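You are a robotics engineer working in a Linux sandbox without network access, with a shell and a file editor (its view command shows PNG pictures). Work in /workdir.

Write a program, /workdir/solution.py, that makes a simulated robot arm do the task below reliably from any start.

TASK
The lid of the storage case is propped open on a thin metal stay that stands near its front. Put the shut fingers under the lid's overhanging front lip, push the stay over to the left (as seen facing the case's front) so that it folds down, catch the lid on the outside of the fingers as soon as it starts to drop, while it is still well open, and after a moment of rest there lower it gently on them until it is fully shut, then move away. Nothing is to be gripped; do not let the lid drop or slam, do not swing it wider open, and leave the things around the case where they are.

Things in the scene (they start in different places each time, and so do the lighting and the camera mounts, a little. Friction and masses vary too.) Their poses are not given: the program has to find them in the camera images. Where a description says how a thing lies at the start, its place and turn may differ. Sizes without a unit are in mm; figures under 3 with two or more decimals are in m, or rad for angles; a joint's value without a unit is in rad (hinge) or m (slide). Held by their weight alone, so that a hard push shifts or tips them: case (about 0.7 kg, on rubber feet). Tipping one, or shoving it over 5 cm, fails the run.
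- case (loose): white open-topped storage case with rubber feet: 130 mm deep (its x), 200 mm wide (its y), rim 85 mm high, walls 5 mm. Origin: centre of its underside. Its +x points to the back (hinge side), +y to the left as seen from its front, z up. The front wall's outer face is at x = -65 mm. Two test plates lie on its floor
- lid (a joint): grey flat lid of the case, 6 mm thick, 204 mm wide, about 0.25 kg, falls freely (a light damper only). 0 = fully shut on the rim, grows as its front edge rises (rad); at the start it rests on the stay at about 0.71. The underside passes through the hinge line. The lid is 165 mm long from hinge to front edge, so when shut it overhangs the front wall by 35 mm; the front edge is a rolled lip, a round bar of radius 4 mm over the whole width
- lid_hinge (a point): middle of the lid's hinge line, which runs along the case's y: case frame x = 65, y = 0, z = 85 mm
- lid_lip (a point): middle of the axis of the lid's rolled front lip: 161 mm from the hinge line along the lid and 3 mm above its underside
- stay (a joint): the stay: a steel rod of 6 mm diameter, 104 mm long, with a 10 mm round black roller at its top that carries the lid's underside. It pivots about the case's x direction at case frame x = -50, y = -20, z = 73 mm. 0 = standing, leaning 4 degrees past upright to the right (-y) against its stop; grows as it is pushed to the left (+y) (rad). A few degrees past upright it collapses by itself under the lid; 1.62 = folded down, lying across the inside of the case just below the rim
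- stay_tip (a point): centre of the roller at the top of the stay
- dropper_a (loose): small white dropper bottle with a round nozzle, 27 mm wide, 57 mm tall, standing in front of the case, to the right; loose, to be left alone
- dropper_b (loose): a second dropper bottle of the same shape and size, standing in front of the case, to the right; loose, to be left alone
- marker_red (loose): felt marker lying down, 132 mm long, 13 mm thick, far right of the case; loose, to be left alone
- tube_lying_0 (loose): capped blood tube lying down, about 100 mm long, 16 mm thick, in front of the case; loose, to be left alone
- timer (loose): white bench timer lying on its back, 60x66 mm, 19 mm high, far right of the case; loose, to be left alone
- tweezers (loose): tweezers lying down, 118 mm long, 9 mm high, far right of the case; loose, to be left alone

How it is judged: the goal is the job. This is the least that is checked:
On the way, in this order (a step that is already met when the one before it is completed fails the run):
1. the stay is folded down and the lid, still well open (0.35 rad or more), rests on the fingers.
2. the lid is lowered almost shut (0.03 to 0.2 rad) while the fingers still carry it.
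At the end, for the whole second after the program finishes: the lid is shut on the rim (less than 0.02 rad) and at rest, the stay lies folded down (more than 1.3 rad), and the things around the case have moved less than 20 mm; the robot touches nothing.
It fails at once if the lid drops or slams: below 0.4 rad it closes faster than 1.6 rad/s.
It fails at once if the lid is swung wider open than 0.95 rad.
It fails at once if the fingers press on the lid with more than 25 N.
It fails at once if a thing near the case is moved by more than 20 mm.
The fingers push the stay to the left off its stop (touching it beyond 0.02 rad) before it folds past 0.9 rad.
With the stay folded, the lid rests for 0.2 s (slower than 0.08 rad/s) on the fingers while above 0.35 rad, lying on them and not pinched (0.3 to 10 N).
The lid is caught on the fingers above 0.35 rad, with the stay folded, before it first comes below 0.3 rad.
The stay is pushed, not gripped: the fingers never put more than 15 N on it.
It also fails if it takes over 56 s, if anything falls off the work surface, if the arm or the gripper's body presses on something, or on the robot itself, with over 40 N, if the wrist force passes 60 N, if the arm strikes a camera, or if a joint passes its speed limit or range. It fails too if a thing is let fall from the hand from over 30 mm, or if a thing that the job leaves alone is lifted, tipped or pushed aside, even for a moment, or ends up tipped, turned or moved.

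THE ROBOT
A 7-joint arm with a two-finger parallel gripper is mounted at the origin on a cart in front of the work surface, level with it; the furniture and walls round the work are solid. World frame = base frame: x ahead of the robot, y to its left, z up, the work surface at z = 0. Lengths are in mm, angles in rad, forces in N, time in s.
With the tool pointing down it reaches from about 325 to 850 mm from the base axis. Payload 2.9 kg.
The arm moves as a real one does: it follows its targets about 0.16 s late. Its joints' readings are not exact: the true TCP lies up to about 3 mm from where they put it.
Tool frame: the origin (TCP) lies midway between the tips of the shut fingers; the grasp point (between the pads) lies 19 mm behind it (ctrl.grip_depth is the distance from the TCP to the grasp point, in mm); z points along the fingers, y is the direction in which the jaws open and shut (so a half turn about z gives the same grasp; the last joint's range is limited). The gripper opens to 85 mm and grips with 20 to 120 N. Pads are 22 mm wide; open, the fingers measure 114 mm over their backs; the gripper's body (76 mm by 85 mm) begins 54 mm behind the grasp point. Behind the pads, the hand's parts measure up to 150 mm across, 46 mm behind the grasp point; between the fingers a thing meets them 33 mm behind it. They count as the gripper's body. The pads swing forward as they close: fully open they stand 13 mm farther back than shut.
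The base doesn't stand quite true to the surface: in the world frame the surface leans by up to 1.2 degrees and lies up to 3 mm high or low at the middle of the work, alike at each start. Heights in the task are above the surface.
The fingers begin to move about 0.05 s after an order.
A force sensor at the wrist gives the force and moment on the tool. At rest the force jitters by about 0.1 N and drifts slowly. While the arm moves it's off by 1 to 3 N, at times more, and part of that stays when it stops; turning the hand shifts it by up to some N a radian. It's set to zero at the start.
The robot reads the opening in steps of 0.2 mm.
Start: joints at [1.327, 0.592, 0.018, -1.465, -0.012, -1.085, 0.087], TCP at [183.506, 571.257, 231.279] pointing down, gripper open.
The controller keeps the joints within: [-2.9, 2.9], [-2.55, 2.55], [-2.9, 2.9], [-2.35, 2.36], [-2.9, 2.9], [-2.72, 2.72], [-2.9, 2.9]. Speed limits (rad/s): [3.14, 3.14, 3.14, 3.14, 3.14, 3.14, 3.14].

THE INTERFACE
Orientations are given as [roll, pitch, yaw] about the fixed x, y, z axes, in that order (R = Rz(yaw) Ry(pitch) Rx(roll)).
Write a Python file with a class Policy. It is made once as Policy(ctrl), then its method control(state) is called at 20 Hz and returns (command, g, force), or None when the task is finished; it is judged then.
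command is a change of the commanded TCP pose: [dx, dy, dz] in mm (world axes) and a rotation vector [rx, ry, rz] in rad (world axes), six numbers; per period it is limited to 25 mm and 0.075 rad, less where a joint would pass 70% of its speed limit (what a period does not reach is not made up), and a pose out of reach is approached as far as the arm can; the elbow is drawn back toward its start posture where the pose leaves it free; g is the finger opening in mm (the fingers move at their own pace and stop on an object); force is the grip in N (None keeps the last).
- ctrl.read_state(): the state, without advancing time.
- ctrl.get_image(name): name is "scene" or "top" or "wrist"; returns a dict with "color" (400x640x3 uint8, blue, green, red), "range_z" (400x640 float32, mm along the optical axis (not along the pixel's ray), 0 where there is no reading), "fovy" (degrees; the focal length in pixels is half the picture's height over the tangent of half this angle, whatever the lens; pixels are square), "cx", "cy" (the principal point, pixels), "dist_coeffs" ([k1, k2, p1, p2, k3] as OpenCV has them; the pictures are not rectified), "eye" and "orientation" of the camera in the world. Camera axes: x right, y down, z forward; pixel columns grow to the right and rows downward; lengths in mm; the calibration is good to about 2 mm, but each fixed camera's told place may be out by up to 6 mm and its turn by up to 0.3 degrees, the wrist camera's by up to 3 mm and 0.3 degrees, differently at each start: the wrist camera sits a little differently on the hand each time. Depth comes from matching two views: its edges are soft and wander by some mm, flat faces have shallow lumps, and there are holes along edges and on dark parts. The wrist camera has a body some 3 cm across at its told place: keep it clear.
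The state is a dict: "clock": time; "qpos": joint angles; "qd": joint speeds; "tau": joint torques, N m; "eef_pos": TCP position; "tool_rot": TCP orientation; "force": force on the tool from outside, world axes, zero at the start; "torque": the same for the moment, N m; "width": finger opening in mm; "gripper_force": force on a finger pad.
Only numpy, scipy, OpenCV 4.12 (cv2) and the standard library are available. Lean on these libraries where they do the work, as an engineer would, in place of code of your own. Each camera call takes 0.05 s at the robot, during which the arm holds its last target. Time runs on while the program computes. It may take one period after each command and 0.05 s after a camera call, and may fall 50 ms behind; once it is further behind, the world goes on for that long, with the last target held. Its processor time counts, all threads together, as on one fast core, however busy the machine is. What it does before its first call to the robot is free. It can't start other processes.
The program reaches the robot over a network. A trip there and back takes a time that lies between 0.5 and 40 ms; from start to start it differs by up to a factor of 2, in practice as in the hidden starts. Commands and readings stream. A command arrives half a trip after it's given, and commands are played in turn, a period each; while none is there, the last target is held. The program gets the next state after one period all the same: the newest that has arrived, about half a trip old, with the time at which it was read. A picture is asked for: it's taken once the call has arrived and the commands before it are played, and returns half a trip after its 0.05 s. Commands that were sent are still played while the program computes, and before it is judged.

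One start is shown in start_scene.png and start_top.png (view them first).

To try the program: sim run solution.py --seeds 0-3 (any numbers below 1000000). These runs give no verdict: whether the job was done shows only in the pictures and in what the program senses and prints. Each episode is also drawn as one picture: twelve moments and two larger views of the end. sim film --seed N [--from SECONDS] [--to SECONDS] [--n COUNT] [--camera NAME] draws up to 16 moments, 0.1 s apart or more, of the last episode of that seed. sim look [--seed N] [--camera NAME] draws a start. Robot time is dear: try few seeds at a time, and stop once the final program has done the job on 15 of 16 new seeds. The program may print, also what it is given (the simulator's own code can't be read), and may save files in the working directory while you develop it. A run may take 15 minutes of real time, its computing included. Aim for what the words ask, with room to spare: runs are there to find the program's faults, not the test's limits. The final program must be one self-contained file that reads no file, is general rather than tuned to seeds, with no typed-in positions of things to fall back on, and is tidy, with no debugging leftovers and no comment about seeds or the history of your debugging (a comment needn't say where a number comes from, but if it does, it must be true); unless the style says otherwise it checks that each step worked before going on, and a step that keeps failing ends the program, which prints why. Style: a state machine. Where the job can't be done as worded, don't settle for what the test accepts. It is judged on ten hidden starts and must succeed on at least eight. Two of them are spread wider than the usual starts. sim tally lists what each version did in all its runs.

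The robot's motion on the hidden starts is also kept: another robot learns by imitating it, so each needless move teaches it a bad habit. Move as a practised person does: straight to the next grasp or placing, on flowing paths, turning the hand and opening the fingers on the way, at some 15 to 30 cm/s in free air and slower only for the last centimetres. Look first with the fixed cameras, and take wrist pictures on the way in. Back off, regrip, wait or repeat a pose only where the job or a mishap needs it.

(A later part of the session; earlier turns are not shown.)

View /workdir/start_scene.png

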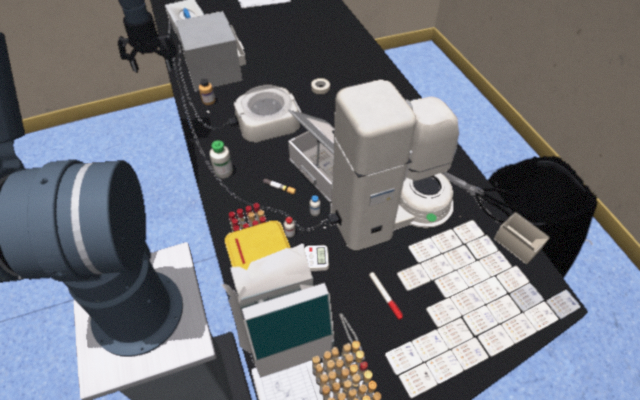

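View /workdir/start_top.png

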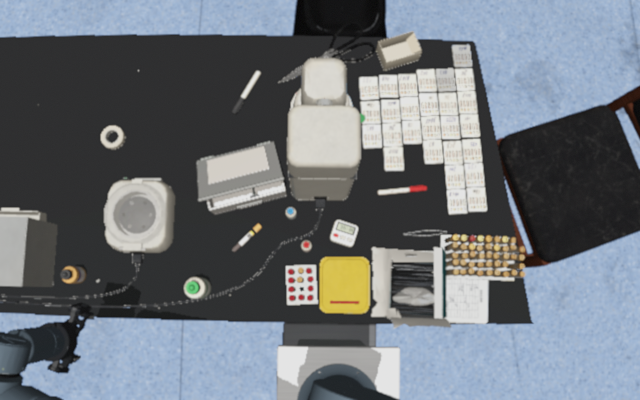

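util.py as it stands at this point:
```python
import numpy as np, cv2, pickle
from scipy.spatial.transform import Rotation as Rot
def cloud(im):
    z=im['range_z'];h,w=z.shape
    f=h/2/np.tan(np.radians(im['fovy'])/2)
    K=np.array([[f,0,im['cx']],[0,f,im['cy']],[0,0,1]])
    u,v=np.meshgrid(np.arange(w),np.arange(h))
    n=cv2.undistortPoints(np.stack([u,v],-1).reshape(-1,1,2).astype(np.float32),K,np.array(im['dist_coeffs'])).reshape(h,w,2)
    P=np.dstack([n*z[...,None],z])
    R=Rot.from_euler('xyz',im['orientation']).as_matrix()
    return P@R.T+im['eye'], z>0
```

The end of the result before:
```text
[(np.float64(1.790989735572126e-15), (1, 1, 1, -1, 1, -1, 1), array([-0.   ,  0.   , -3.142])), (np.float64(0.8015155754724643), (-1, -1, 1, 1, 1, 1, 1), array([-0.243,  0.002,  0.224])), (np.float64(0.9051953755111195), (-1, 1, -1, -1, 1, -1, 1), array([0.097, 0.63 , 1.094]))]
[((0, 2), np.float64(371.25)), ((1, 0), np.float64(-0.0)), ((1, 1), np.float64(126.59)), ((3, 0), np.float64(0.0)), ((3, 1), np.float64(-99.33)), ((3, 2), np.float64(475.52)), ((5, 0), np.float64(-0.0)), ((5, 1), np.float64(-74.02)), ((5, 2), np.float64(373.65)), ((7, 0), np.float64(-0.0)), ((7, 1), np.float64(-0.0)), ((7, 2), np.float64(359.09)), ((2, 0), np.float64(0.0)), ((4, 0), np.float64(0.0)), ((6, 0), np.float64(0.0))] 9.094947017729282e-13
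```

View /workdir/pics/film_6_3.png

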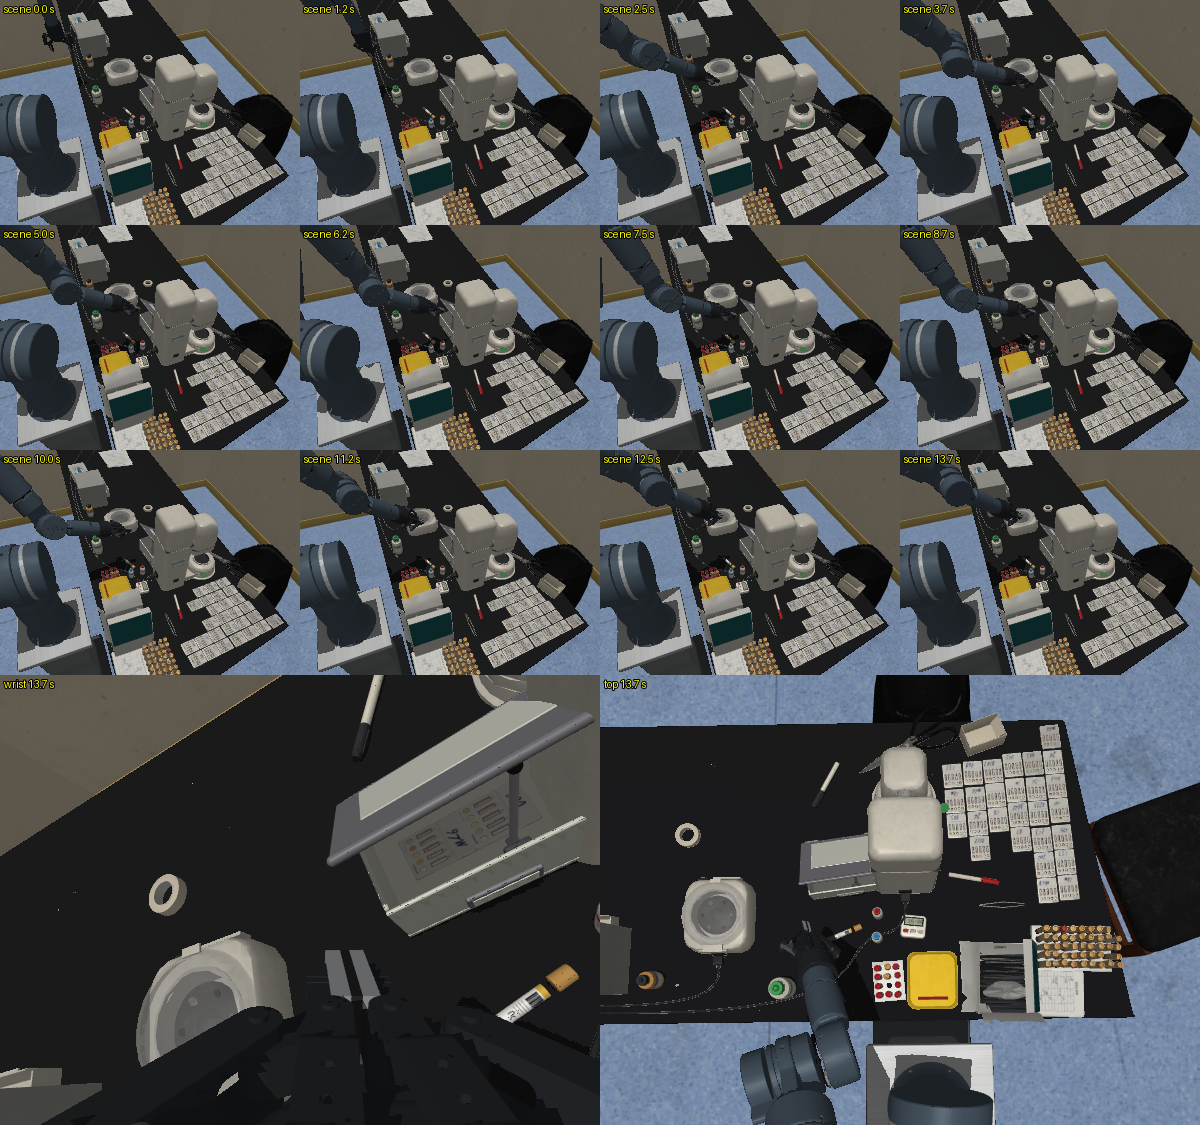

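```bash
cd /workdir; cat > a.py <<'E'
from util import *
np.set_printoptions(precision=1,suppress=True,linewidth=220)
pan=[]
for f in ('ex_0.pkl','ex_1.pkl'):
    d=pickle.load(open(f,'rb'))
    for st,p,r in d['log'][30::14]:
        R=Rot.from_euler('xyz',st['tool_rot']).as_matrix();W=st['eef_pos']-359.09*R[:,2]
        print('%.0f q4 %.2f q3 %.2f'%(np.linalg.norm(W-[0,0,371.25]),st['qpos'][3],st['qpos'][2]),end=' | ')
    print()
    C=np.vstack([P[ok&(im['range_z']>170)] for st,im in d['ims'] for P,ok in [cloud(im)]])
    img=np.zeros((700,700,3),np.uint8)
    for lo,hi,col in [(25,90,(255,120,0)),(90,200,(0,255,0)),(200,300,(0,200,255)),(300,450,(0,0,255))]:
        Q=C[(C[:,2]>lo)&(C[:,2]<hi)]
        r=((750-Q[:,0])*2).astype(int);c=((370-Q[:,1])*2).astype(int);m=(r>=0)&(r<700)&(c>=0)&(c<700)
        img[r[m],c[m]]=col
    for x in range(400,750,50): cv2.line(img,(0,2*(750-x)),(700,2*(750-x)),(90,90,90));cv2.putText(img,str(x),(0,2*(750-x)),0,.5,(255,255,255))
    for y in range(50,370,50): cv2.line(img,(2*(370-y),0),(2*(370-y),700),(90,90,90));cv2.putText(img,str(y),(2*(370-y),15),0,.5,(255,255,255))
    pan.append(img)
d=pickle.load(open('ex_0.pkl','rb'));e=pickle.load(open('ex_1.pkl','rb'))
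row=np.hstack([e['ims'][6][1]['color'],e['ims'][7][1]['color'],np.zeros((400,120,3),np.uint8)])
cv2.imwrite('v.png',np.vstack([np.hstack(pan),row]))
for dd in (d,e):
  T=[]
  for st,im in dd['ims'][5:]:
    P,ok=cloud(im);R=Rot.from_euler('xyz',st['tool_rot']).as_matrix()
    T.append(((P-st['eef_pos'])@R)[ok&(im['range_z']<165)])
  T=np.vstack(T)
  print('      ',np.arange(-40,41,4.))
  for z in range(4,-70,-4):
    print(z,np.array([np.median(T[m,0]) if m.sum()>20 else np.nan for y in range(-40,41,4) for m in [(abs(T[:,2]-z)<2)&(abs(T[:,1]-y)<2)]]))
im=d['ims'][7][1]
f=200/np.tan(np.radians(im['fovy'])/2);K=np.array([[f,0,im['cx']],[0,f,im['cy']],[0,0,1]])
outs=[]
for dd in (d,e):
    st,im=dd['ims'][7];R=Rot.from_euler('xyz',st['tool_rot']).as_matrix();Rc=Rot.from_euler('xyz',im['orientation']).as_matrix()
    pts=np.array([[11,y,z] for y in (-14.5,-7.5,0,7.5,14.5) for z in (0,-10,-20,-30,-37.5)],float)
    uv=cv2.projectPoints((pts@R.T+st['eef_pos']-im['eye'])@Rc,np.zeros(3),np.zeros(3),K,im['dist_coeffs'])[0][:,0]
    v=cv2.resize((255*(im['color'][230:400,280:450]/255)**.6).astype(np.uint8),None,fx=4,fy=4,interpolation=cv2.INTER_CUBIC)
    for u in uv: cv2.circle(v,tuple(((u-[280,230]+.5)*4).astype(int)),2,(0,0,255),-1)
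    outs.append(v)
cv2.imwrite('v2.png',np.hstack(outs))
E
python3 a.py
```

View /workdir/v.png

View /workdir/v2.png

```text
454 q4 -1.96 q3 -0.49 | 319 q4 -2.23 q3 -0.89 | 288 q4 -2.26 q3 -0.85 | 287 q4 -2.25 q3 -0.83 | 295 q4 -2.23 q3 -0.77 | 314 q4 -2.19 q3 -0.67 | 314 q4 -2.19 q3 -0.65 | 312 q4 -2.18 q3 -0.58 | 313 q4 -2.17 q3 -0.57 | 310 q4 -2.17 q3 -0.59 | 287 q4 -2.19 q3 -0.68 | 285 q4 -2.20 q3 -0.71 | 286 q4 -2.20 q3 -0.73 | 314 q4 -2.13 q3 -0.79 | 323 q4 -2.12 q3 -0.79 | 
427 q4 -2.03 q3 -0.49 | 260 q4 -2.35 q3 -0.77 | 245 q4 -2.35 q3 -0.53 | 246 q4 -2.35 q3 -0.53 | 256 q4 -2.35 q3 -0.48 | 274 q4 -2.35 q3 -0.41 | 274 q4 -2.34 q3 -0.41 | 271 q4 -2.34 q3 -0.45 | 265 q4 -2.35 q3 -0.46 | 261 q4 -2.35 q3 -0.49 | 242 q4 -2.35 q3 -0.60 | 241 q4 -2.35 q3 -0.61 | 247 q4 -2.34 q3 -0.67 | 301 q4 -2.19 q3 -0.78 | 312 q4 -2.16 q3 -0.78 | 
       [-40. -36. -32. -28. -24. -20. -16. -12.  -8.  -4.   0.   4.   8.  12.  16.  20.  24.  28.  32.  36.  40.]
4 [nan nan nan nan nan nan nan nan nan 3.3 nan 4.9 nan nan nan nan nan nan nan nan nan]
0 [nan nan nan nan nan nan nan nan 1.  5.4 6.  nan 6.  nan nan nan nan nan nan nan nan]
-4 [nan nan nan nan nan nan nan 0.2 2.6 7.3 7.8 7.7 6.6 nan nan nan nan nan nan nan nan]
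-8 [nan nan nan nan nan nan nan 1.  4.6 8.5 8.6 8.8 8.4 4.2 1.4 nan nan nan nan nan nan]
-12 [nan nan nan nan nan nan nan 4.5 5.2 8.7 9.  9.  8.3 4.9 1.6 nan nan nan nan nan nan]
-16 [nan nan nan nan nan nan nan 4.8 5.2 9.  9.3 9.1 8.3 4.9 2.6 nan nan nan nan nan nan]
-20 [nan nan nan nan nan nan nan 4.7 4.9 9.2 9.3 9.1 8.6 4.8 3.  nan nan nan nan nan nan]
-24 [nan nan nan nan nan nan nan 4.6 4.9 9.  9.2 9.  8.4 4.8 3.1 nan nan nan nan nan nan]
-28 [nan nan nan nan nan nan nan 4.9 5.  8.8 9.1 9.  8.5 4.9 3.3 nan nan nan nan nan nan]
-32 [nan nan nan nan nan nan nan 5.3 5.9 8.8 8.9 8.8 8.5 5.8 nan nan nan nan nan nan nan]
-36 [  nan -21.7   1.1   nan   nan   nan   0.6   6.7   8.    8.9   8.8   8.4   8.6   7.9   6.3   nan   nan   3.1   nan   nan   nan]
-40 [  nan -17.7 -15.8   6.    6.4   4.1   3.1   8.4  10.    9.6   7.1   4.6   9.5   9.5   6.9   3.1   3.1   6.4   nan   5.1 -10.5]
-44 [  nan -16.1   4.5   7.7   8.3   6.7   4.6   9.9  11.1  10.4   8.    1.3  10.9  10.3   9.    5.1   5.2   8.4   7.7   6.    3.7]
-48 [ nan  3.7 -9.7  9.7 10.5  8.9  4.7  9.8 10.4 10.1  8.9 -1.5 10.4 10.1  9.6  5.3  9.7 10.8  9.7  7.   5. ]
-52 [ 4.7  6.8 -7.9 10.1 11.   9.3  4.9  9.9 10.  10.   9.1  0.9 -3.   9.9  9.7  7.5 10.2 11.1  9.8  9.1  1. ]
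-56 [ 7.   9.3  9.6 -3.   0.6  1.4  0.9 10.1 10.2 10.   8.5  8.8  9.8 10.  10.1  8.9  9.1  9.7  9.8  9.7 -1.7]
-60 [ 9.1  9.9  9.9  9.8  6.4  2.   4.7 10.9 10.8 10.5  6.2  8.4 10.5 10.8 11.  10.3  7.8  8.5  9.9 10.   9.9]
-64 [ 9.9  9.9  9.8  9.2  7.9  nan  8.8 13.7 13.5 12.9  7.   7.8 13.3 13.6 14.  11.5  6.4  8.6  9.5  9.8  9.8]
-68 [10.  10.   9.7  8.6  nan  nan 13.5 14.8 15.  14.7  2.7  9.6 14.9 15.  15.  11.9  7.4  2.2  8.5  9.6 10. ]
       [-40. -36. -32. -28. -24. -20. -16. -12.  -8.  -4.   0.   4.   8.  12.  16.  20.  24.  28.  32.  36.  40.]
4 [nan nan nan nan nan nan nan nan nan 5.3 nan nan nan nan nan nan nan nan nan nan nan]
0 [nan nan nan nan nan nan nan nan nan 7.5 7.9 8.  nan nan nan nan nan nan nan nan nan]
-4 [nan nan nan nan nan nan nan 2.3 3.9 8.9 9.2 9.3 7.2 3.9 nan nan nan nan nan nan nan]
-8 [ nan  nan  nan  nan  nan  nan  nan  4.8  5.7 10.4 10.2 10.3  7.4  5.3  2.7  nan  nan  nan  nan  nan  nan]
-12 [ nan  nan  nan  nan  nan  nan  nan  6.   6.3 10.7 10.3 10.4  6.8  6.1  3.3  nan  nan  nan  nan  nan  nan]
-16 [ nan  nan  nan  nan  nan  nan  nan  6.4  6.7 10.7 10.5 10.5  7.2  6.4  2.4  nan  nan  nan  nan  nan  nan]
-20 [ nan  nan  nan  nan  nan  nan  nan  6.6  6.9 10.8 10.6 10.6  7.9  6.6  2.7  nan  nan  nan  nan  nan  nan]
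-24 [ nan  nan  nan  nan  nan  nan  nan  6.7  6.9 10.7 10.5 10.6  7.7  6.6  nan  nan  nan  nan  nan  nan  nan]
-28 [ nan  nan  nan  nan  nan  nan  nan  6.8  6.8 10.7 10.4 10.5  8.1  6.6  nan  nan  nan  nan  nan  nan  nan]
-32 [ nan  nan  nan  nan  nan -0.8  nan  6.8  7.8 10.8 10.5 10.4  9.2  7.3  nan  nan  nan  nan  nan  nan  nan]
-36 [ nan  nan  nan  nan  nan  0.7  2.5  8.2  9.7 11.  10.6 10.5 10.   9.   6.7  nan  1.6  4.7  nan  nan  nan]
-40 [  nan -15.2   4.8   7.9   8.    4.2   5.   10.1  11.3  11.4   5.9   9.3  11.   10.6   7.7   nan   4.6   8.2   7.9   nan   4.8]
-44 [  nan -13.7   6.1   9.9  10.1   6.1   6.4  11.4  12.7  11.9   1.9   9.   12.7  11.8   9.2   6.5   8.4  10.3   9.3   7.4   5.2]
-48 [ 4.9  5.3  8.5 11.7 11.8  6.8  6.6 11.6 12.2 11.5  3.2  1.1 12.5 11.9  9.3  7.  11.7 12.2 10.6  8.5 -5.1]
-52 [ 7.2  8.  -4.6 12.2 12.7  8.2  6.9 11.6 11.6 11.5  2.6 -0.4 11.6 11.6 10.6 10.2 12.1 12.8 11.6 10.  -4.3]
-56 [ 9.2 10.4 -6.2 -0.9  3.9  2.3  4.8 11.8 11.9 11.7  3.8 10.5 11.8 11.6 11.6 10.5 11.2 11.7 11.7 11.3 -3.5]
-60 [11.3 11.5 11.7  5.9  4.9  0.4  5.8 12.4 12.5 11.9  0.6 10.3 12.4 12.3 12.4 11.3  9.3 10.9 11.6 11.5 11.3]
-64 [11.8 11.7 11.7 10.7 10.4  nan 10.7 15.1 14.9 13.7  0.4 10.  15.1 15.1 14.9 11.7  7.8 10.3 11.5 11.7 11.9]
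-68 [11.8 11.8 11.1 10.3  nan  nan 16.3 16.5 16.5 16.1  3.6 11.  16.7 16.7 16.5 12.7  8.5 10.2 10.4 11.7 11.9]
```

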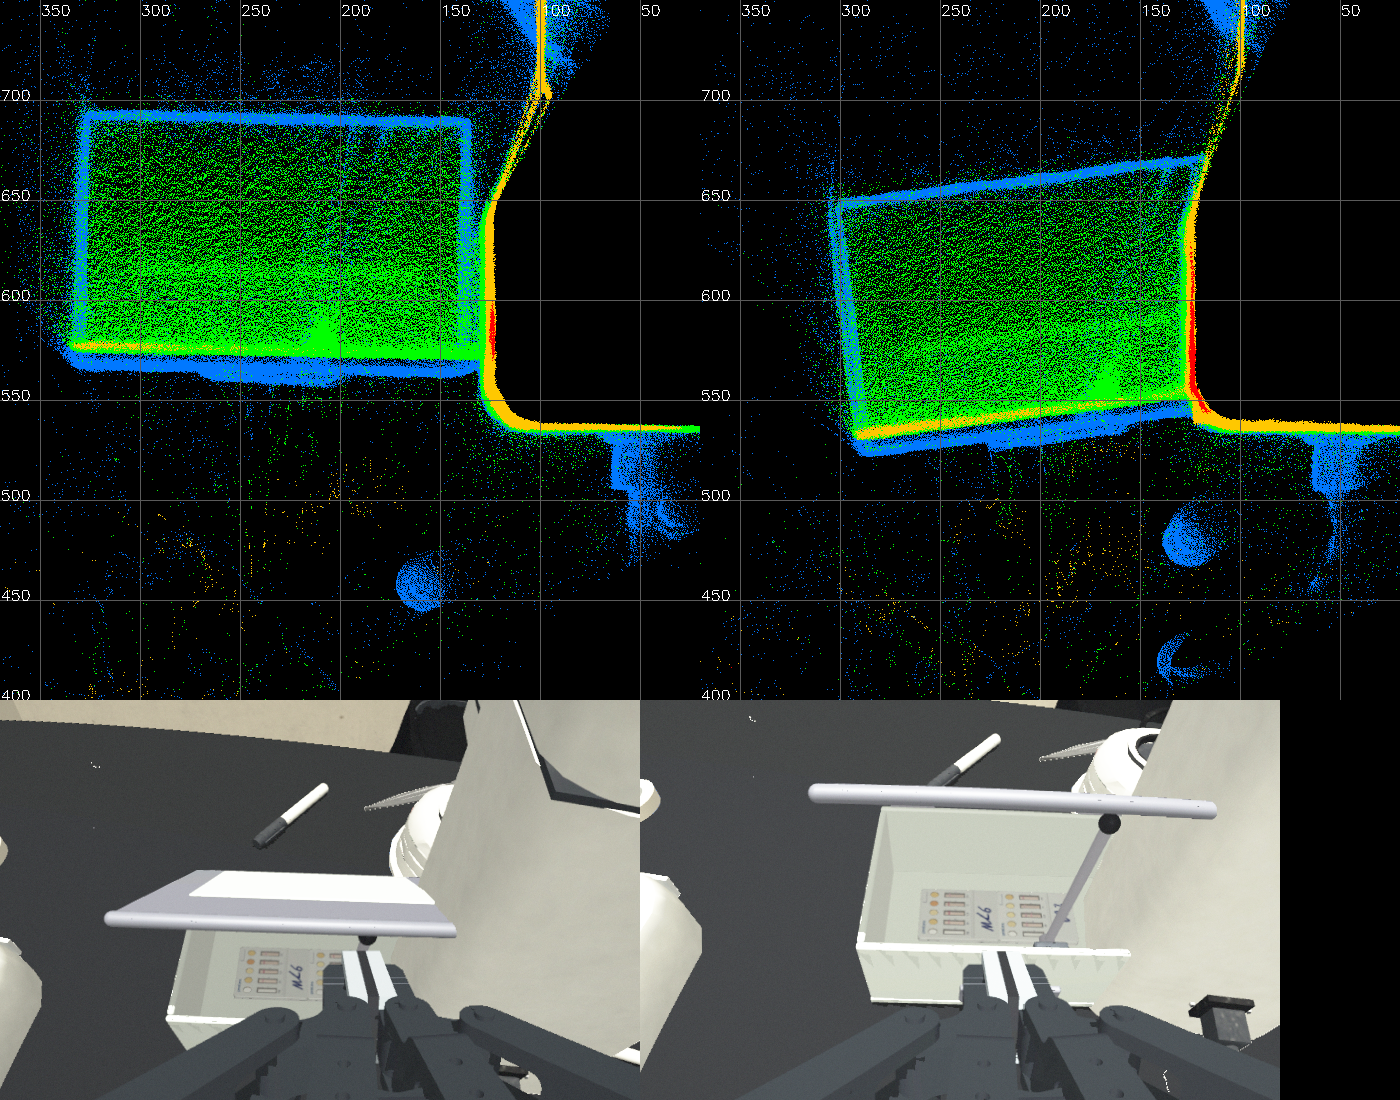

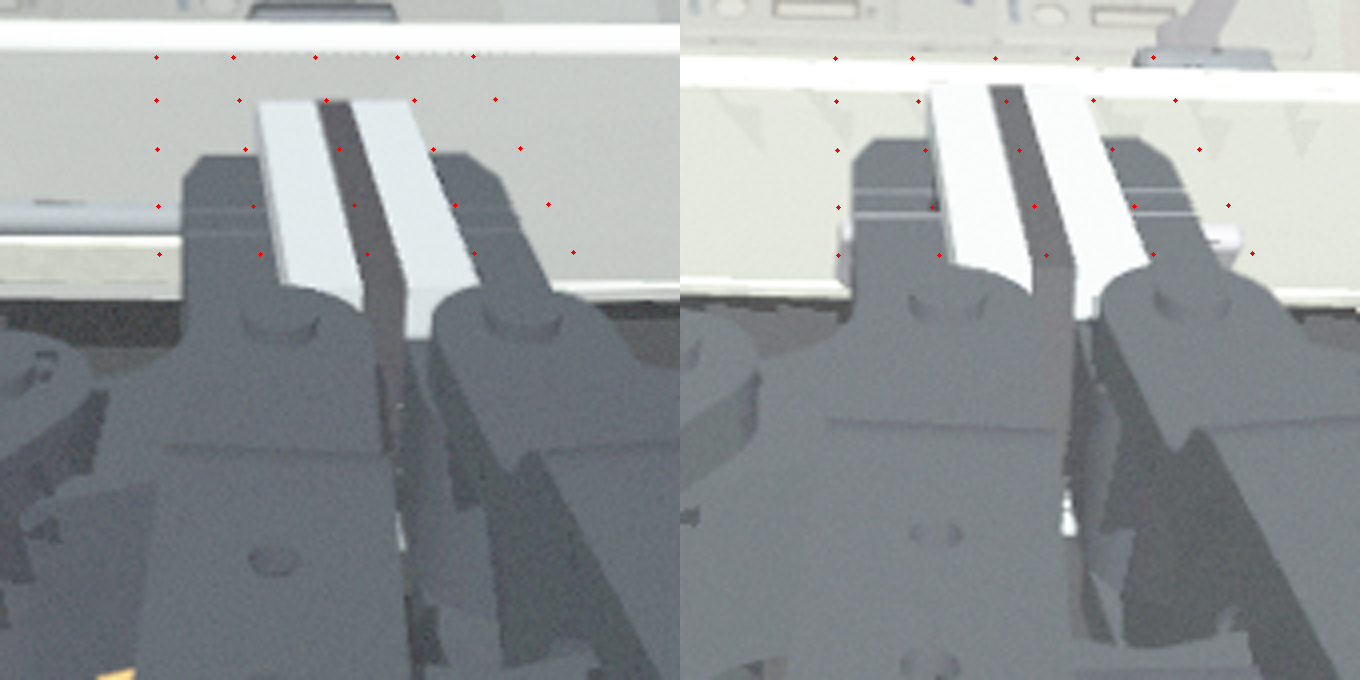

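```bash
cd /workdir; for s in $(seq 4 27); do sim look --seed $s --camera top; done | awk '{print $2}' > looks.txt; python3 -c "
import cv2,numpy as np
fs=open('looks.txt').read().split();ims=[]
for i,f in enumerate(fs):
    im=cv2.imread(f)[90:270,160:360];im=cv2.resize(im,None,fx=1.3,fy=1.3,interpolation=cv2.INTER_CUBIC);cv2.putText(im,str(i+4),(3,18),0,.6,(0,255,255),2);ims.append(im)
cv2.imwrite('v.png',np.vstack([np.hstack(ims[i:i+6]) for i in range(0,24,6)]))"
```

View /workdir/v.png

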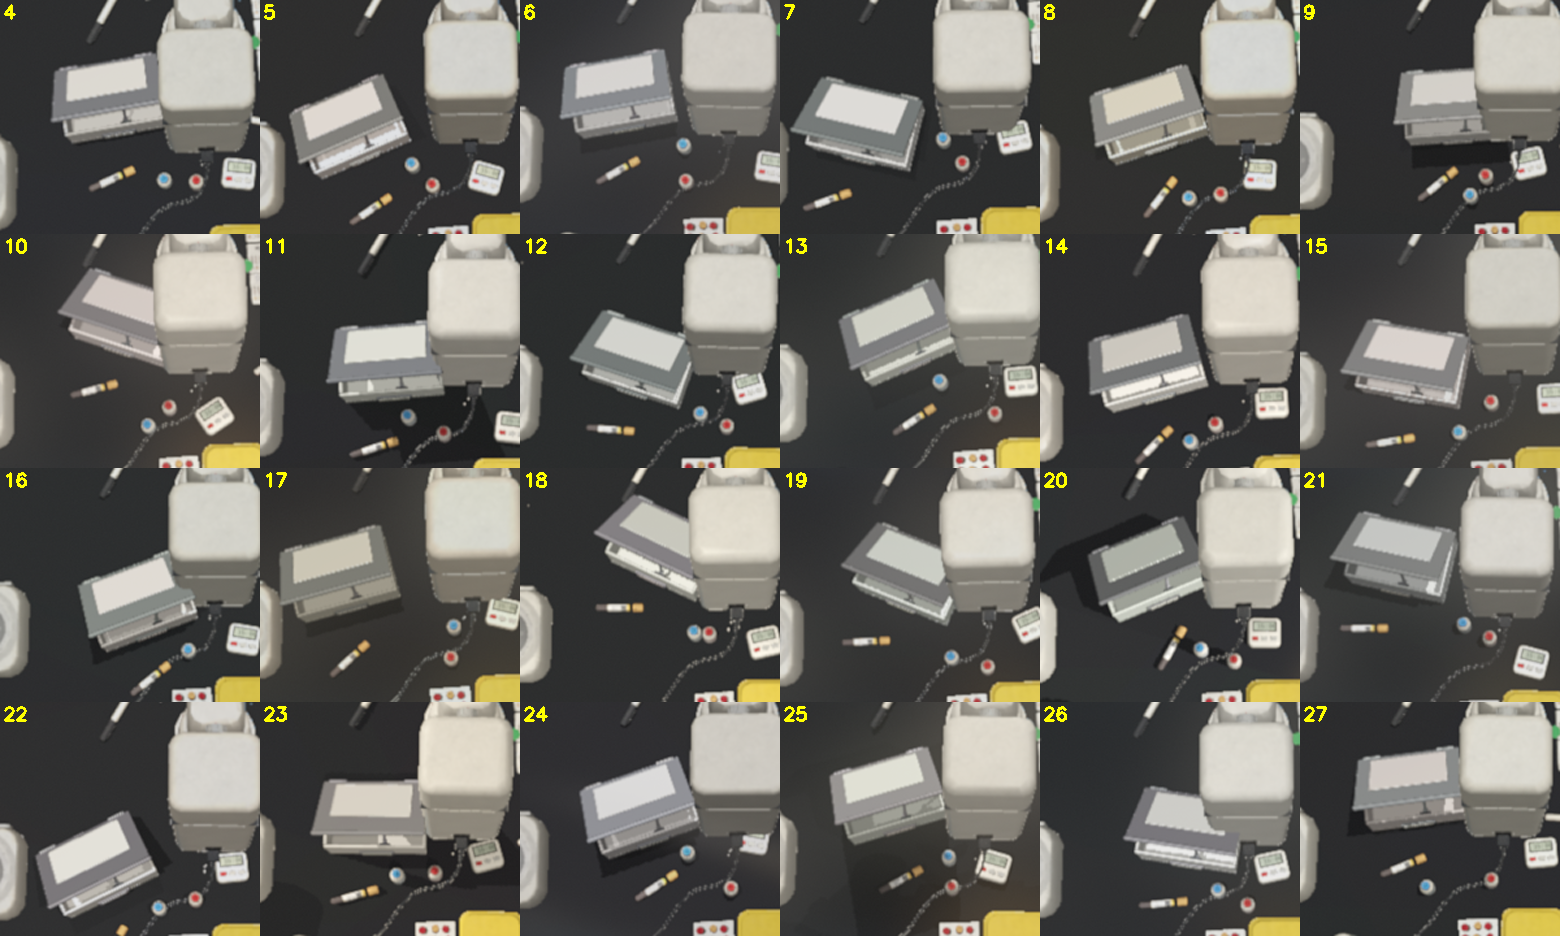

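```bash
cd /workdir; cat > part1.py <<'E'
"""Fold the stay of a propped-open case and lower its lid on the shut fingers.

The top camera finds the lid, and the wrist camera refines the case's pose on the way
in. The shut fingers, tilted about as steeply as the open lid, slide under the lip to
the right of the stay, push the stay over, catch the lid and follow its arc down.
Lengths are in mm, angles in rad, forces in N, time in s.
"""
from collections import deque, namedtuple

import cv2
import numpy as np
from scipy.interpolate import CubicSpline, PchipInterpolator
from scipy.spatial import cKDTree
from scipy.spatial.transform import Rotation

# The case, in its own frame: x to the back, y to the left, z up.
HINGE = np.array([65.0, 0.0, 85.0])
FRONT_X, BACK_INSIDE_X, RIM_Z = -65.0, 60.0, 85.0
LID_OPEN, LID_LENGTH, LID_HALF_WIDTH, LID_THICKNESS = 0.71, 165.0, 102.0, 6.0
LIP_ALONG, LIP_ABOVE, LIP_RADIUS = 161.0, 3.0, 4.0
STAY_PIVOT = np.array([-50.0, -20.0, 73.0])
STAY_LENGTH, STAY_LEAN, ROD_RADIUS, ROLLER_RADIUS = 104.0, np.radians(4), 3.0, 5.0
STAY_TIP = STAY_PIVOT + STAY_LENGTH * np.array([0, -np.sin(STAY_LEAN), np.cos(STAY_LEAN)])
X_AXIS, Y_AXIS, Z_AXIS = np.eye(3)

# The hand, in the tool frame. Tool x is the camera's side, which is kept uppermost.
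PAD_TOP = 11.0


class Pose(namedtuple("Pose", "pos rot")):
    """A frame: its origin and its Rotation."""

    def apply(self, points):
        return self.rot.apply(points) + self.pos

    def local(self, points):
        return (points - self.pos) @ self.rot.as_matrix()

    def times(self, other):
        return Pose(self.apply(other.pos), self.rot * other.rot)

    def inverse(self):
        return Pose(-self.rot.inv().apply(self.pos), self.rot.inv())

    def toward(self, other, share):
        turn = Rotation.from_rotvec(share * (other.rot * self.rot.inv()).as_rotvec())
        return Pose(self.pos + share * (other.pos - self.pos), turn * self.rot)


def lid_axes(angle):
    """The directions along the lid (from hinge to lip) and out of its top."""
    c, s = np.cos(angle), np.sin(angle)
    return np.array([-c, 0, s]), np.array([s, 0, c])


def lip_centre(angle):
    along, up = lid_axes(angle)
    return HINGE + LIP_ALONG * along + LIP_ABOVE * up


# ---------------------------------------------------------------- seeing

class DepthCamera:
    """Turns one camera's range pictures into points in the world."""

    def __init__(self, image, stride):
        height, width = image["range_z"].shape
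        focal = height / 2 / np.tan(np.radians(image["fovy"]) / 2)
        matrix = np.array([[focal, 0, image["cx"]], [0, focal, image["cy"]], [0, 0, 1]])
        pixels = np.dstack(np.meshgrid(np.arange(0.0, width, stride), np.arange(0.0, height, stride)))
        flat = cv2.undistortPoints(pixels.reshape(-1, 1, 2), matrix, np.asarray(image["dist_coeffs"], float))
        self.rays = np.dstack([flat.reshape(pixels.shape), np.ones(pixels.shape[:2])])
        self.stride = stride

    def cloud(self, image):
        """A point for each pixel, and the mask of the pixels that have a reading."""
        depth = image["range_z"][::self.stride, ::self.stride]
        turn = Rotation.from_euler("xyz", image["orientation"]).as_matrix()
        return (self.rays * depth[..., None]) @ turn.T + image["eye"], depth > 0


def fit_plane(points, tolerances):
    """A point and the upward normal of the plane, dropping outliers round by round."""
    inliers = points
    for tolerance in tolerances:
        centre = inliers.mean(axis=0)
        normal = np.linalg.eigh(np.cov(inliers.T))[1][:, 0]
        inliers = points[np.abs((points - centre) @ normal) < tolerance]
    return centre, normal * np.sign(normal[2])


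def find_case(points, valid, eye):
    """The case's pose from a view from above, where its lid is the largest patch
    with the propped lid's slope and height. None if there is no such patch."""
    radius = np.hypot(points[..., 0], points[..., 1])
    in_reach = valid & (points[..., 0] > 250) & (radius > 325) & (radius < 950)
    table, up = fit_plane(points[in_reach & (np.abs(points[..., 2]) < 30)][::5], (12, 8, 5, 5, 5))
    height = (points - table) @ up

    weight = cv2.GaussianBlur(valid.astype(float), (0, 0), 1.5)
    smooth = cv2.GaussianBlur(points * valid[..., None], (0, 0), 1.5) / (weight[..., None] + 1e-6)
    normals = np.cross(np.gradient(smooth, axis=0), np.gradient(smooth, axis=1))
    slope = np.arccos(np.clip(normals @ up / (np.linalg.norm(normals, axis=2) + 1e-9), -1, 1))
    mask = in_reach & (np.abs(slope - LID_OPEN) < 0.22) & (height > RIM_Z + 10) & (height < 215)
    mask = cv2.morphologyEx(mask.astype(np.uint8), cv2.MORPH_CLOSE, np.ones((3, 3)))
    mask = cv2.morphologyEx(mask, cv2.MORPH_OPEN, np.ones((5, 5)))
    count, labels, stats, _ = cv2.connectedComponentsWithStats(mask)
    if count < 2 or stats[1:, cv2.CC_STAT_AREA].max() < 500:
        return None
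    patch = valid & (labels == 1 + np.argmax(stats[1:, cv2.CC_STAT_AREA]))
    centre, normal = fit_plane(points[patch], (6, 5, 5))

    left = np.cross(up, normal)
    left /= np.linalg.norm(left)
    back = np.cross(left, up)
    rise = (centre - table) @ up
    ahead_of_hinge = (rise - RIM_Z - LID_THICKNESS / np.cos(LID_OPEN)) / np.tan(LID_OPEN)
    case = Pose(centre - rise * up + (ahead_of_hinge - HINGE[0]) * back,
                Rotation.from_matrix(np.column_stack([back, left, up])))

    # One end of the lid may be hidden. Slide a window of the lid's width along its plane
    # to cover the most rays that end on the plane and the fewest that pass through it.
    sight = points[valid] - eye
    to_plane = ((centre - eye) @ normal) / (sight @ normal)
    crossing = case.local(eye + sight * to_plane[:, None])
    beyond = (1 - to_plane) * np.linalg.norm(sight, axis=1)
    band = (np.abs(crossing[:, 2] - 150) < 25) & (np.abs(crossing[:, 1]) < 200) & (beyond > -20)
    across, vote = crossing[band, 1], np.where(beyond[band] < 60, 1, -1)
    shifts = np.arange(-80.0, 81.0)
    score = (np.abs(across - shifts[:, None]) < LID_HALF_WIDTH) @ vote
    return Pose(case.pos + shifts[np.argmax(score)] * left, case.rot)


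def case_surface():
    """Points and normals of the propped-open case's faces that show from its front,
    and the mask of those that lie on the stay."""
    def sheet(corner, edge_a, edge_b, normal):
        a, b = (np.linspace(0, 1, int(np.linalg.norm(edge) / 3))[:, None] * edge for edge in (edge_a, edge_b))
        points = corner + (a[:, None] + b).reshape(-1, 3)
        return points, np.broadcast_to(normal, points.shape)

    def bar(start, end, radius, side):
        axis = (end - start) / np.linalg.norm(end - start)
        ring = Rotation.from_rotvec(np.outer(np.linspace(0, 2 * np.pi, 16, endpoint=False), axis)).apply(side)
        centres = np.linspace(start, end, int(np.linalg.norm(end - start) / 2))
        return (centres[:, None] + radius * ring).reshape(-1, 3), np.tile(ring, (len(centres), 1))

    along, up = lid_axes(LID_OPEN)
    right, width = -90 * Y_AXIS, 180 * Y_AXIS
    lip = lip_centre(LID_OPEN) + right
    parts = [
        sheet(FRONT_X * X_AXIS + right + 10 * Z_AXIS, width, 70 * Z_AXIS, -X_AXIS),
        sheet(BACK_INSIDE_X * X_AXIS + right + 25 * Z_AXIS, width, 55 * Z_AXIS, -X_AXIS),
        sheet(HINGE + right + LID_THICKNESS * up, width, LIP_ALONG * along, up),
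        sheet(HINGE + right, width, LIP_ALONG * along, -up),
        bar(lip, lip + width, LIP_RADIUS, X_AXIS),
        bar(0.8 * STAY_PIVOT + 0.2 * STAY_TIP, STAY_TIP, ROD_RADIUS, X_AXIS),
    ]
    points, normals = (np.vstack(column) for column in zip(*parts))
    return points, normals, np.arange(len(points)) >= len(points) - len(parts[-1][0])


SURFACE_POINTS, SURFACE_NORMALS, SURFACE_IS_STAY = case_surface()


def refine_case(case, points, eye):
    """Fit the case's model to wrist-camera points (point-to-plane ICP).
    None unless the fit ends with both the lip and the standing stay matched."""
    facing = np.sum((case.local(eye) - SURFACE_POINTS) * SURFACE_NORMALS, axis=1) > 0
    model, normals, is_stay = SURFACE_POINTS[facing], SURFACE_NORMALS[facing], SURFACE_IS_STAY[facing]
    tree = cKDTree(model)
    pivot = lip_centre(LID_OPEN)

    x, y, z = case.local(points).T
    boxed = (x > -90) & (x < 80) & (y > -45) & (y < 80) & (z > 20) & (z < 215)
    thin_parts = (x < -25) & (z > RIM_Z + 10)
    points = np.vstack([points[boxed & thin_parts], points[boxed & ~thin_parts][::6]])

    stiffness = np.diag([1, 1, 1, 2e5, 2e6, 1e4])
    for gate in (20, 16, 12, 8, 6, 5, 4, 4, 3, 3):
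        seen = case.local(points)
        distance, index = tree.query(seen, distance_upper_bound=gate)
        seen, index = seen[np.isfinite(distance)], index[np.isfinite(distance)]
        residual = np.sum((seen - model[index]) * normals[index], axis=1)
        jacobian = np.hstack([normals[index], np.cross(seen - pivot, normals[index])])
        weighted = jacobian.T / (1 + (3 * residual / gate) ** 2)
        step = np.linalg.solve(weighted @ jacobian + stiffness, weighted @ residual)
        turn = Rotation.from_rotvec(step[3:])
        case = case.times(Pose(step[:3] + pivot - turn.apply(pivot), turn))

    on_lip = np.linalg.norm((seen - pivot)[:, ::2], axis=1) < LIP_RADIUS + 3
    DBG.update(lip=on_lip.sum(), stay=is_stay[index].sum(), n=len(points), rms=residual.std())
    return case if on_lip.sum() > 60 and is_stay[index].sum() > 25 else None
DBG={}
E
cat > t1.py <<'E'
from part1 import *
import pickle,time,sys
np.set_printoptions(precision=1,suppress=True,linewidth=200)
def overlay(im,case):
    f=200/np.tan(np.radians(im['fovy'])/2);K=np.array([[f,0,im['cx']],[0,f,im['cy']],[0,0,1]])
    cam=Pose(im['eye'],Rotation.from_euler('xyz',im['orientation']))
    L=lip_centre(.71);e=case.local(im['eye'])-L;e[1]=0;e/=np.linalg.norm(e);n=np.cross(e,Y_AXIS)
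    pts=[L+y*Y_AXIS+s*4*n for y in range(-102,103,17) for s in(-1,1)]+[STAY_TIP]+[STAY_PIVOT+(STAY_TIP-STAY_PIVOT)*t for t in(.2,.4,.6,.8)]+[[-65,y,z] for y in range(-100,101,20) for z in(85,)]
    uv=cv2.projectPoints(cam.local(case.apply(np.array(pts,float))),np.zeros(3),np.zeros(3),K,im['dist_coeffs'])[0][:,0]
    v=cv2.resize(im['color'],None,fx=2,fy=2,interpolation=cv2.INTER_CUBIC)
    for u in uv: cv2.circle(v,tuple(((u+.5)*2).astype(int)),2,(0,0,255),-1)
    c=((uv[26]+.5)*2).astype(int);v=cv2.copyMakeBorder(v,400,400,500,500,0)
    return v[c[1]+400-90:c[1]+400+310,c[0]+500-480:c[0]+500+220]
if __name__=='__main__':
  out=[]
  for f in ('ex_0.pkl','ex_1.pkl'):
    d=pickle.load(open(f,'rb'));t=time.time()
    c0=find_case(*DepthCamera(d['top'],1).cloud(d['top']),d['top']['eye']);print('top',c0.apply(STAY_TIP),c0.rot.as_euler('xyz',degrees=True),time.time()-t)
    W=DepthCamera(d['ims'][0][1],2)
    for k,(st,im) in enumerate(d['ims']):
        t=time.time();P,ok=W.cloud(im);ok&=im['range_z'][::2,::2]>170
        c=refine_case(c0,P[ok],im['eye']);t=time.time()-t
        print(k,c0.local(im['eye']),None if c is None else (c.apply(STAY_TIP),c.rot.as_euler('xyz',degrees=True)),DBG,'%.3f'%t)
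        if k in(3,5,7) and c: out.append(overlay(im,c))
  cv2.imwrite('v.png',np.hstack([np.vstack(out[:3]),np.vstack(out[3:])]))
E
OMP_NUM_THREADS=1 python3 t1.py
```

View /workdir/v.png

```text
top [586.6 205.5 181.6] [ 0.2  0.6 -0.4] 0.24958157539367676
0 [-324.5  165.1  387.1] (array([580.8, 207.6, 177.6]), array([ 0.8,  0.7, -1.3])) {'lip': np.int64(138), 'stay': np.int64(26), 'n': 773, 'rms': np.float64(0.8963683493105993)} 0.019
1 [-294.1  103.8  385.1] (array([581.9, 207.9, 178.5]), array([ 0.9,  0.9, -1.2])) {'lip': np.int64(377), 'stay': np.int64(63), 'n': 1084, 'rms': np.float64(0.924607104993493)} 0.023
2 [-267.6   53.8  381.4] (array([581.7, 208.7, 179.5]), array([ 0.7,  0.6, -1.1])) {'lip': np.int64(473), 'stay': np.int64(72), 'n': 1179, 'rms': np.float64(0.8253057175182784)} 0.022
3 [-244.7   12.6  382. ] (array([581.6, 205.1, 179.9]), array([ 0.6,  0.7, -1.2])) {'lip': np.int64(514), 'stay': np.int64(91), 'n': 1233, 'rms': np.float64(0.7753431333525242)} 0.024
4 [-231.6  -11.9  376.3] (array([581.6, 206.2, 179.8]), array([ 0.6,  0.5, -1.1])) {'lip': np.int64(579), 'stay': np.int64(87), 'n': 1385, 'rms': np.float64(0.7477982085112918)} 0.026
5 [-225.2  -24.   373.7] (array([581.4, 204.9, 179.7]), array([ 0.4,  0.4, -1.1])) {'lip': np.int64(595), 'stay': np.int64(87), 'n': 1446, 'rms': np.float64(0.7270504161504838)} 0.024
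6 [-175.4  -29.3  336.2] (array([581.1, 205.5, 179.2]), array([ 0.5,  0.2, -1.1])) {'lip': np.int64(1124), 'stay': np.int64(145), 'n': 2413, 'rms': np.float64(0.5933174407995723)} 0.031
7 [-205.7    5.9  277.1] None {'lip': np.int64(0), 'stay': np.int64(277), 'n': 2018, 'rms': np.float64(0.6343545524756494)} 0.032
8 [-256.3   15.5  314.1] (array([581.3, 205.4, 179.3]), array([ 0.7,  0.3, -1. ])) {'lip': np.int64(704), 'stay': np.int64(79), 'n': 1623, 'rms': np.float64(0.6649849351550436)} 0.028
9 [-231.4  -12.4  401.6] (array([580.9, 207. , 178.6]), array([ 0.6,  0.6, -1.2])) {'lip': np.int64(548), 'stay': np.int64(80), 'n': 1510, 'rms': np.float64(0.7577168307182057)} 0.026
top [555.2 164.1 182.4] [0.1 0.6 7.1] 0.2206408977508545
0 [-280.4  204.8  387.8] None {'lip': np.int64(59), 'stay': np.int64(13), 'n': 532, 'rms': np.float64(0.8928712705653814)} 0.020
1 [-264.8  132.2  385.1] (array([556.4, 164.8, 180.7]), array([0.6, 0.9, 7.3])) {'lip': np.int64(445), 'stay': np.int64(97), 'n': 1162, 'rms': np.float64(0.8569191812045183)} 0.023
2 [-248.8   68.   379.8] (array([556.3, 164.5, 180.6]), array([0.3, 0.8, 7.4])) {'lip': np.int64(490), 'stay': np.int64(88), 'n': 1206, 'rms': np.float64(0.8298999728038245)} 0.023
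3 [-237.1   35.3  386.1] (array([555.4, 165.2, 179.5]), array([0.6, 0.7, 7.3])) {'lip': np.int64(526), 'stay': np.int64(77), 'n': 1224, 'rms': np.float64(0.7559266924039404)} 0.023
4 [-225.6   15.1  391. ] (array([555.1, 165.6, 179.4]), array([0.8, 0.7, 7. ])) {'lip': np.int64(552), 'stay': np.int64(75), 'n': 1277, 'rms': np.float64(0.7611143256722255)} 0.024
5 [-219.     7.2  391.2] (array([555.3, 165. , 179.5]), array([0.6, 0.6, 7.3])) {'lip': np.int64(554), 'stay': np.int64(65), 'n': 1324, 'rms': np.float64(0.7739310873549522)} 0.024
6 [-168.5    2.5  357.5] None {'lip': np.int64(991), 'stay': np.int64(24), 'n': 2175, 'rms': np.float64(0.5790947236440532)} 0.031
7 [-192.    44.8  301. ] (array([556.4, 165. , 179.3]), array([0.5, 1. , 7.1])) {'lip': np.int64(153), 'stay': np.int64(218), 'n': 1290, 'rms': np.float64(0.7691545115995825)} 0.025
8 [-234.7   69.1  341.8] (array([555.8, 165. , 180.8]), array([0.5, 0.3, 7.5])) {'lip': np.int64(565), 'stay': np.int64(114), 'n': 1073, 'rms': np.float64(0.7691388898236031)} 0.023
9 [-208.1   37.2  425.9] (array([555.6, 165.4, 179.6]), array([0.6, 0.6, 7.4])) {'lip': np.int64(639), 'stay': np.int64(90), 'n': 1760, 'rms': np.float64(0.7545426564406998)} 0.027
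Traceback (most recent call last):
  File "/workdir/t1.py", line 25, in <module>
    cv2.imwrite('v.png',np.hstack([np.vstack(out[:3]),np.vstack(out[3:])]))
                        ~~~~~~~~~^^^^^^^^^^^^^^^^^^^^^^^^^^^^^^^^^^^^^^^^^
ValueError: all the input array dimensions except for the concatenation axis must match exactly, but along dimension 0, the array at index 0 has size 1200 and the array at index 1 has size 800
```

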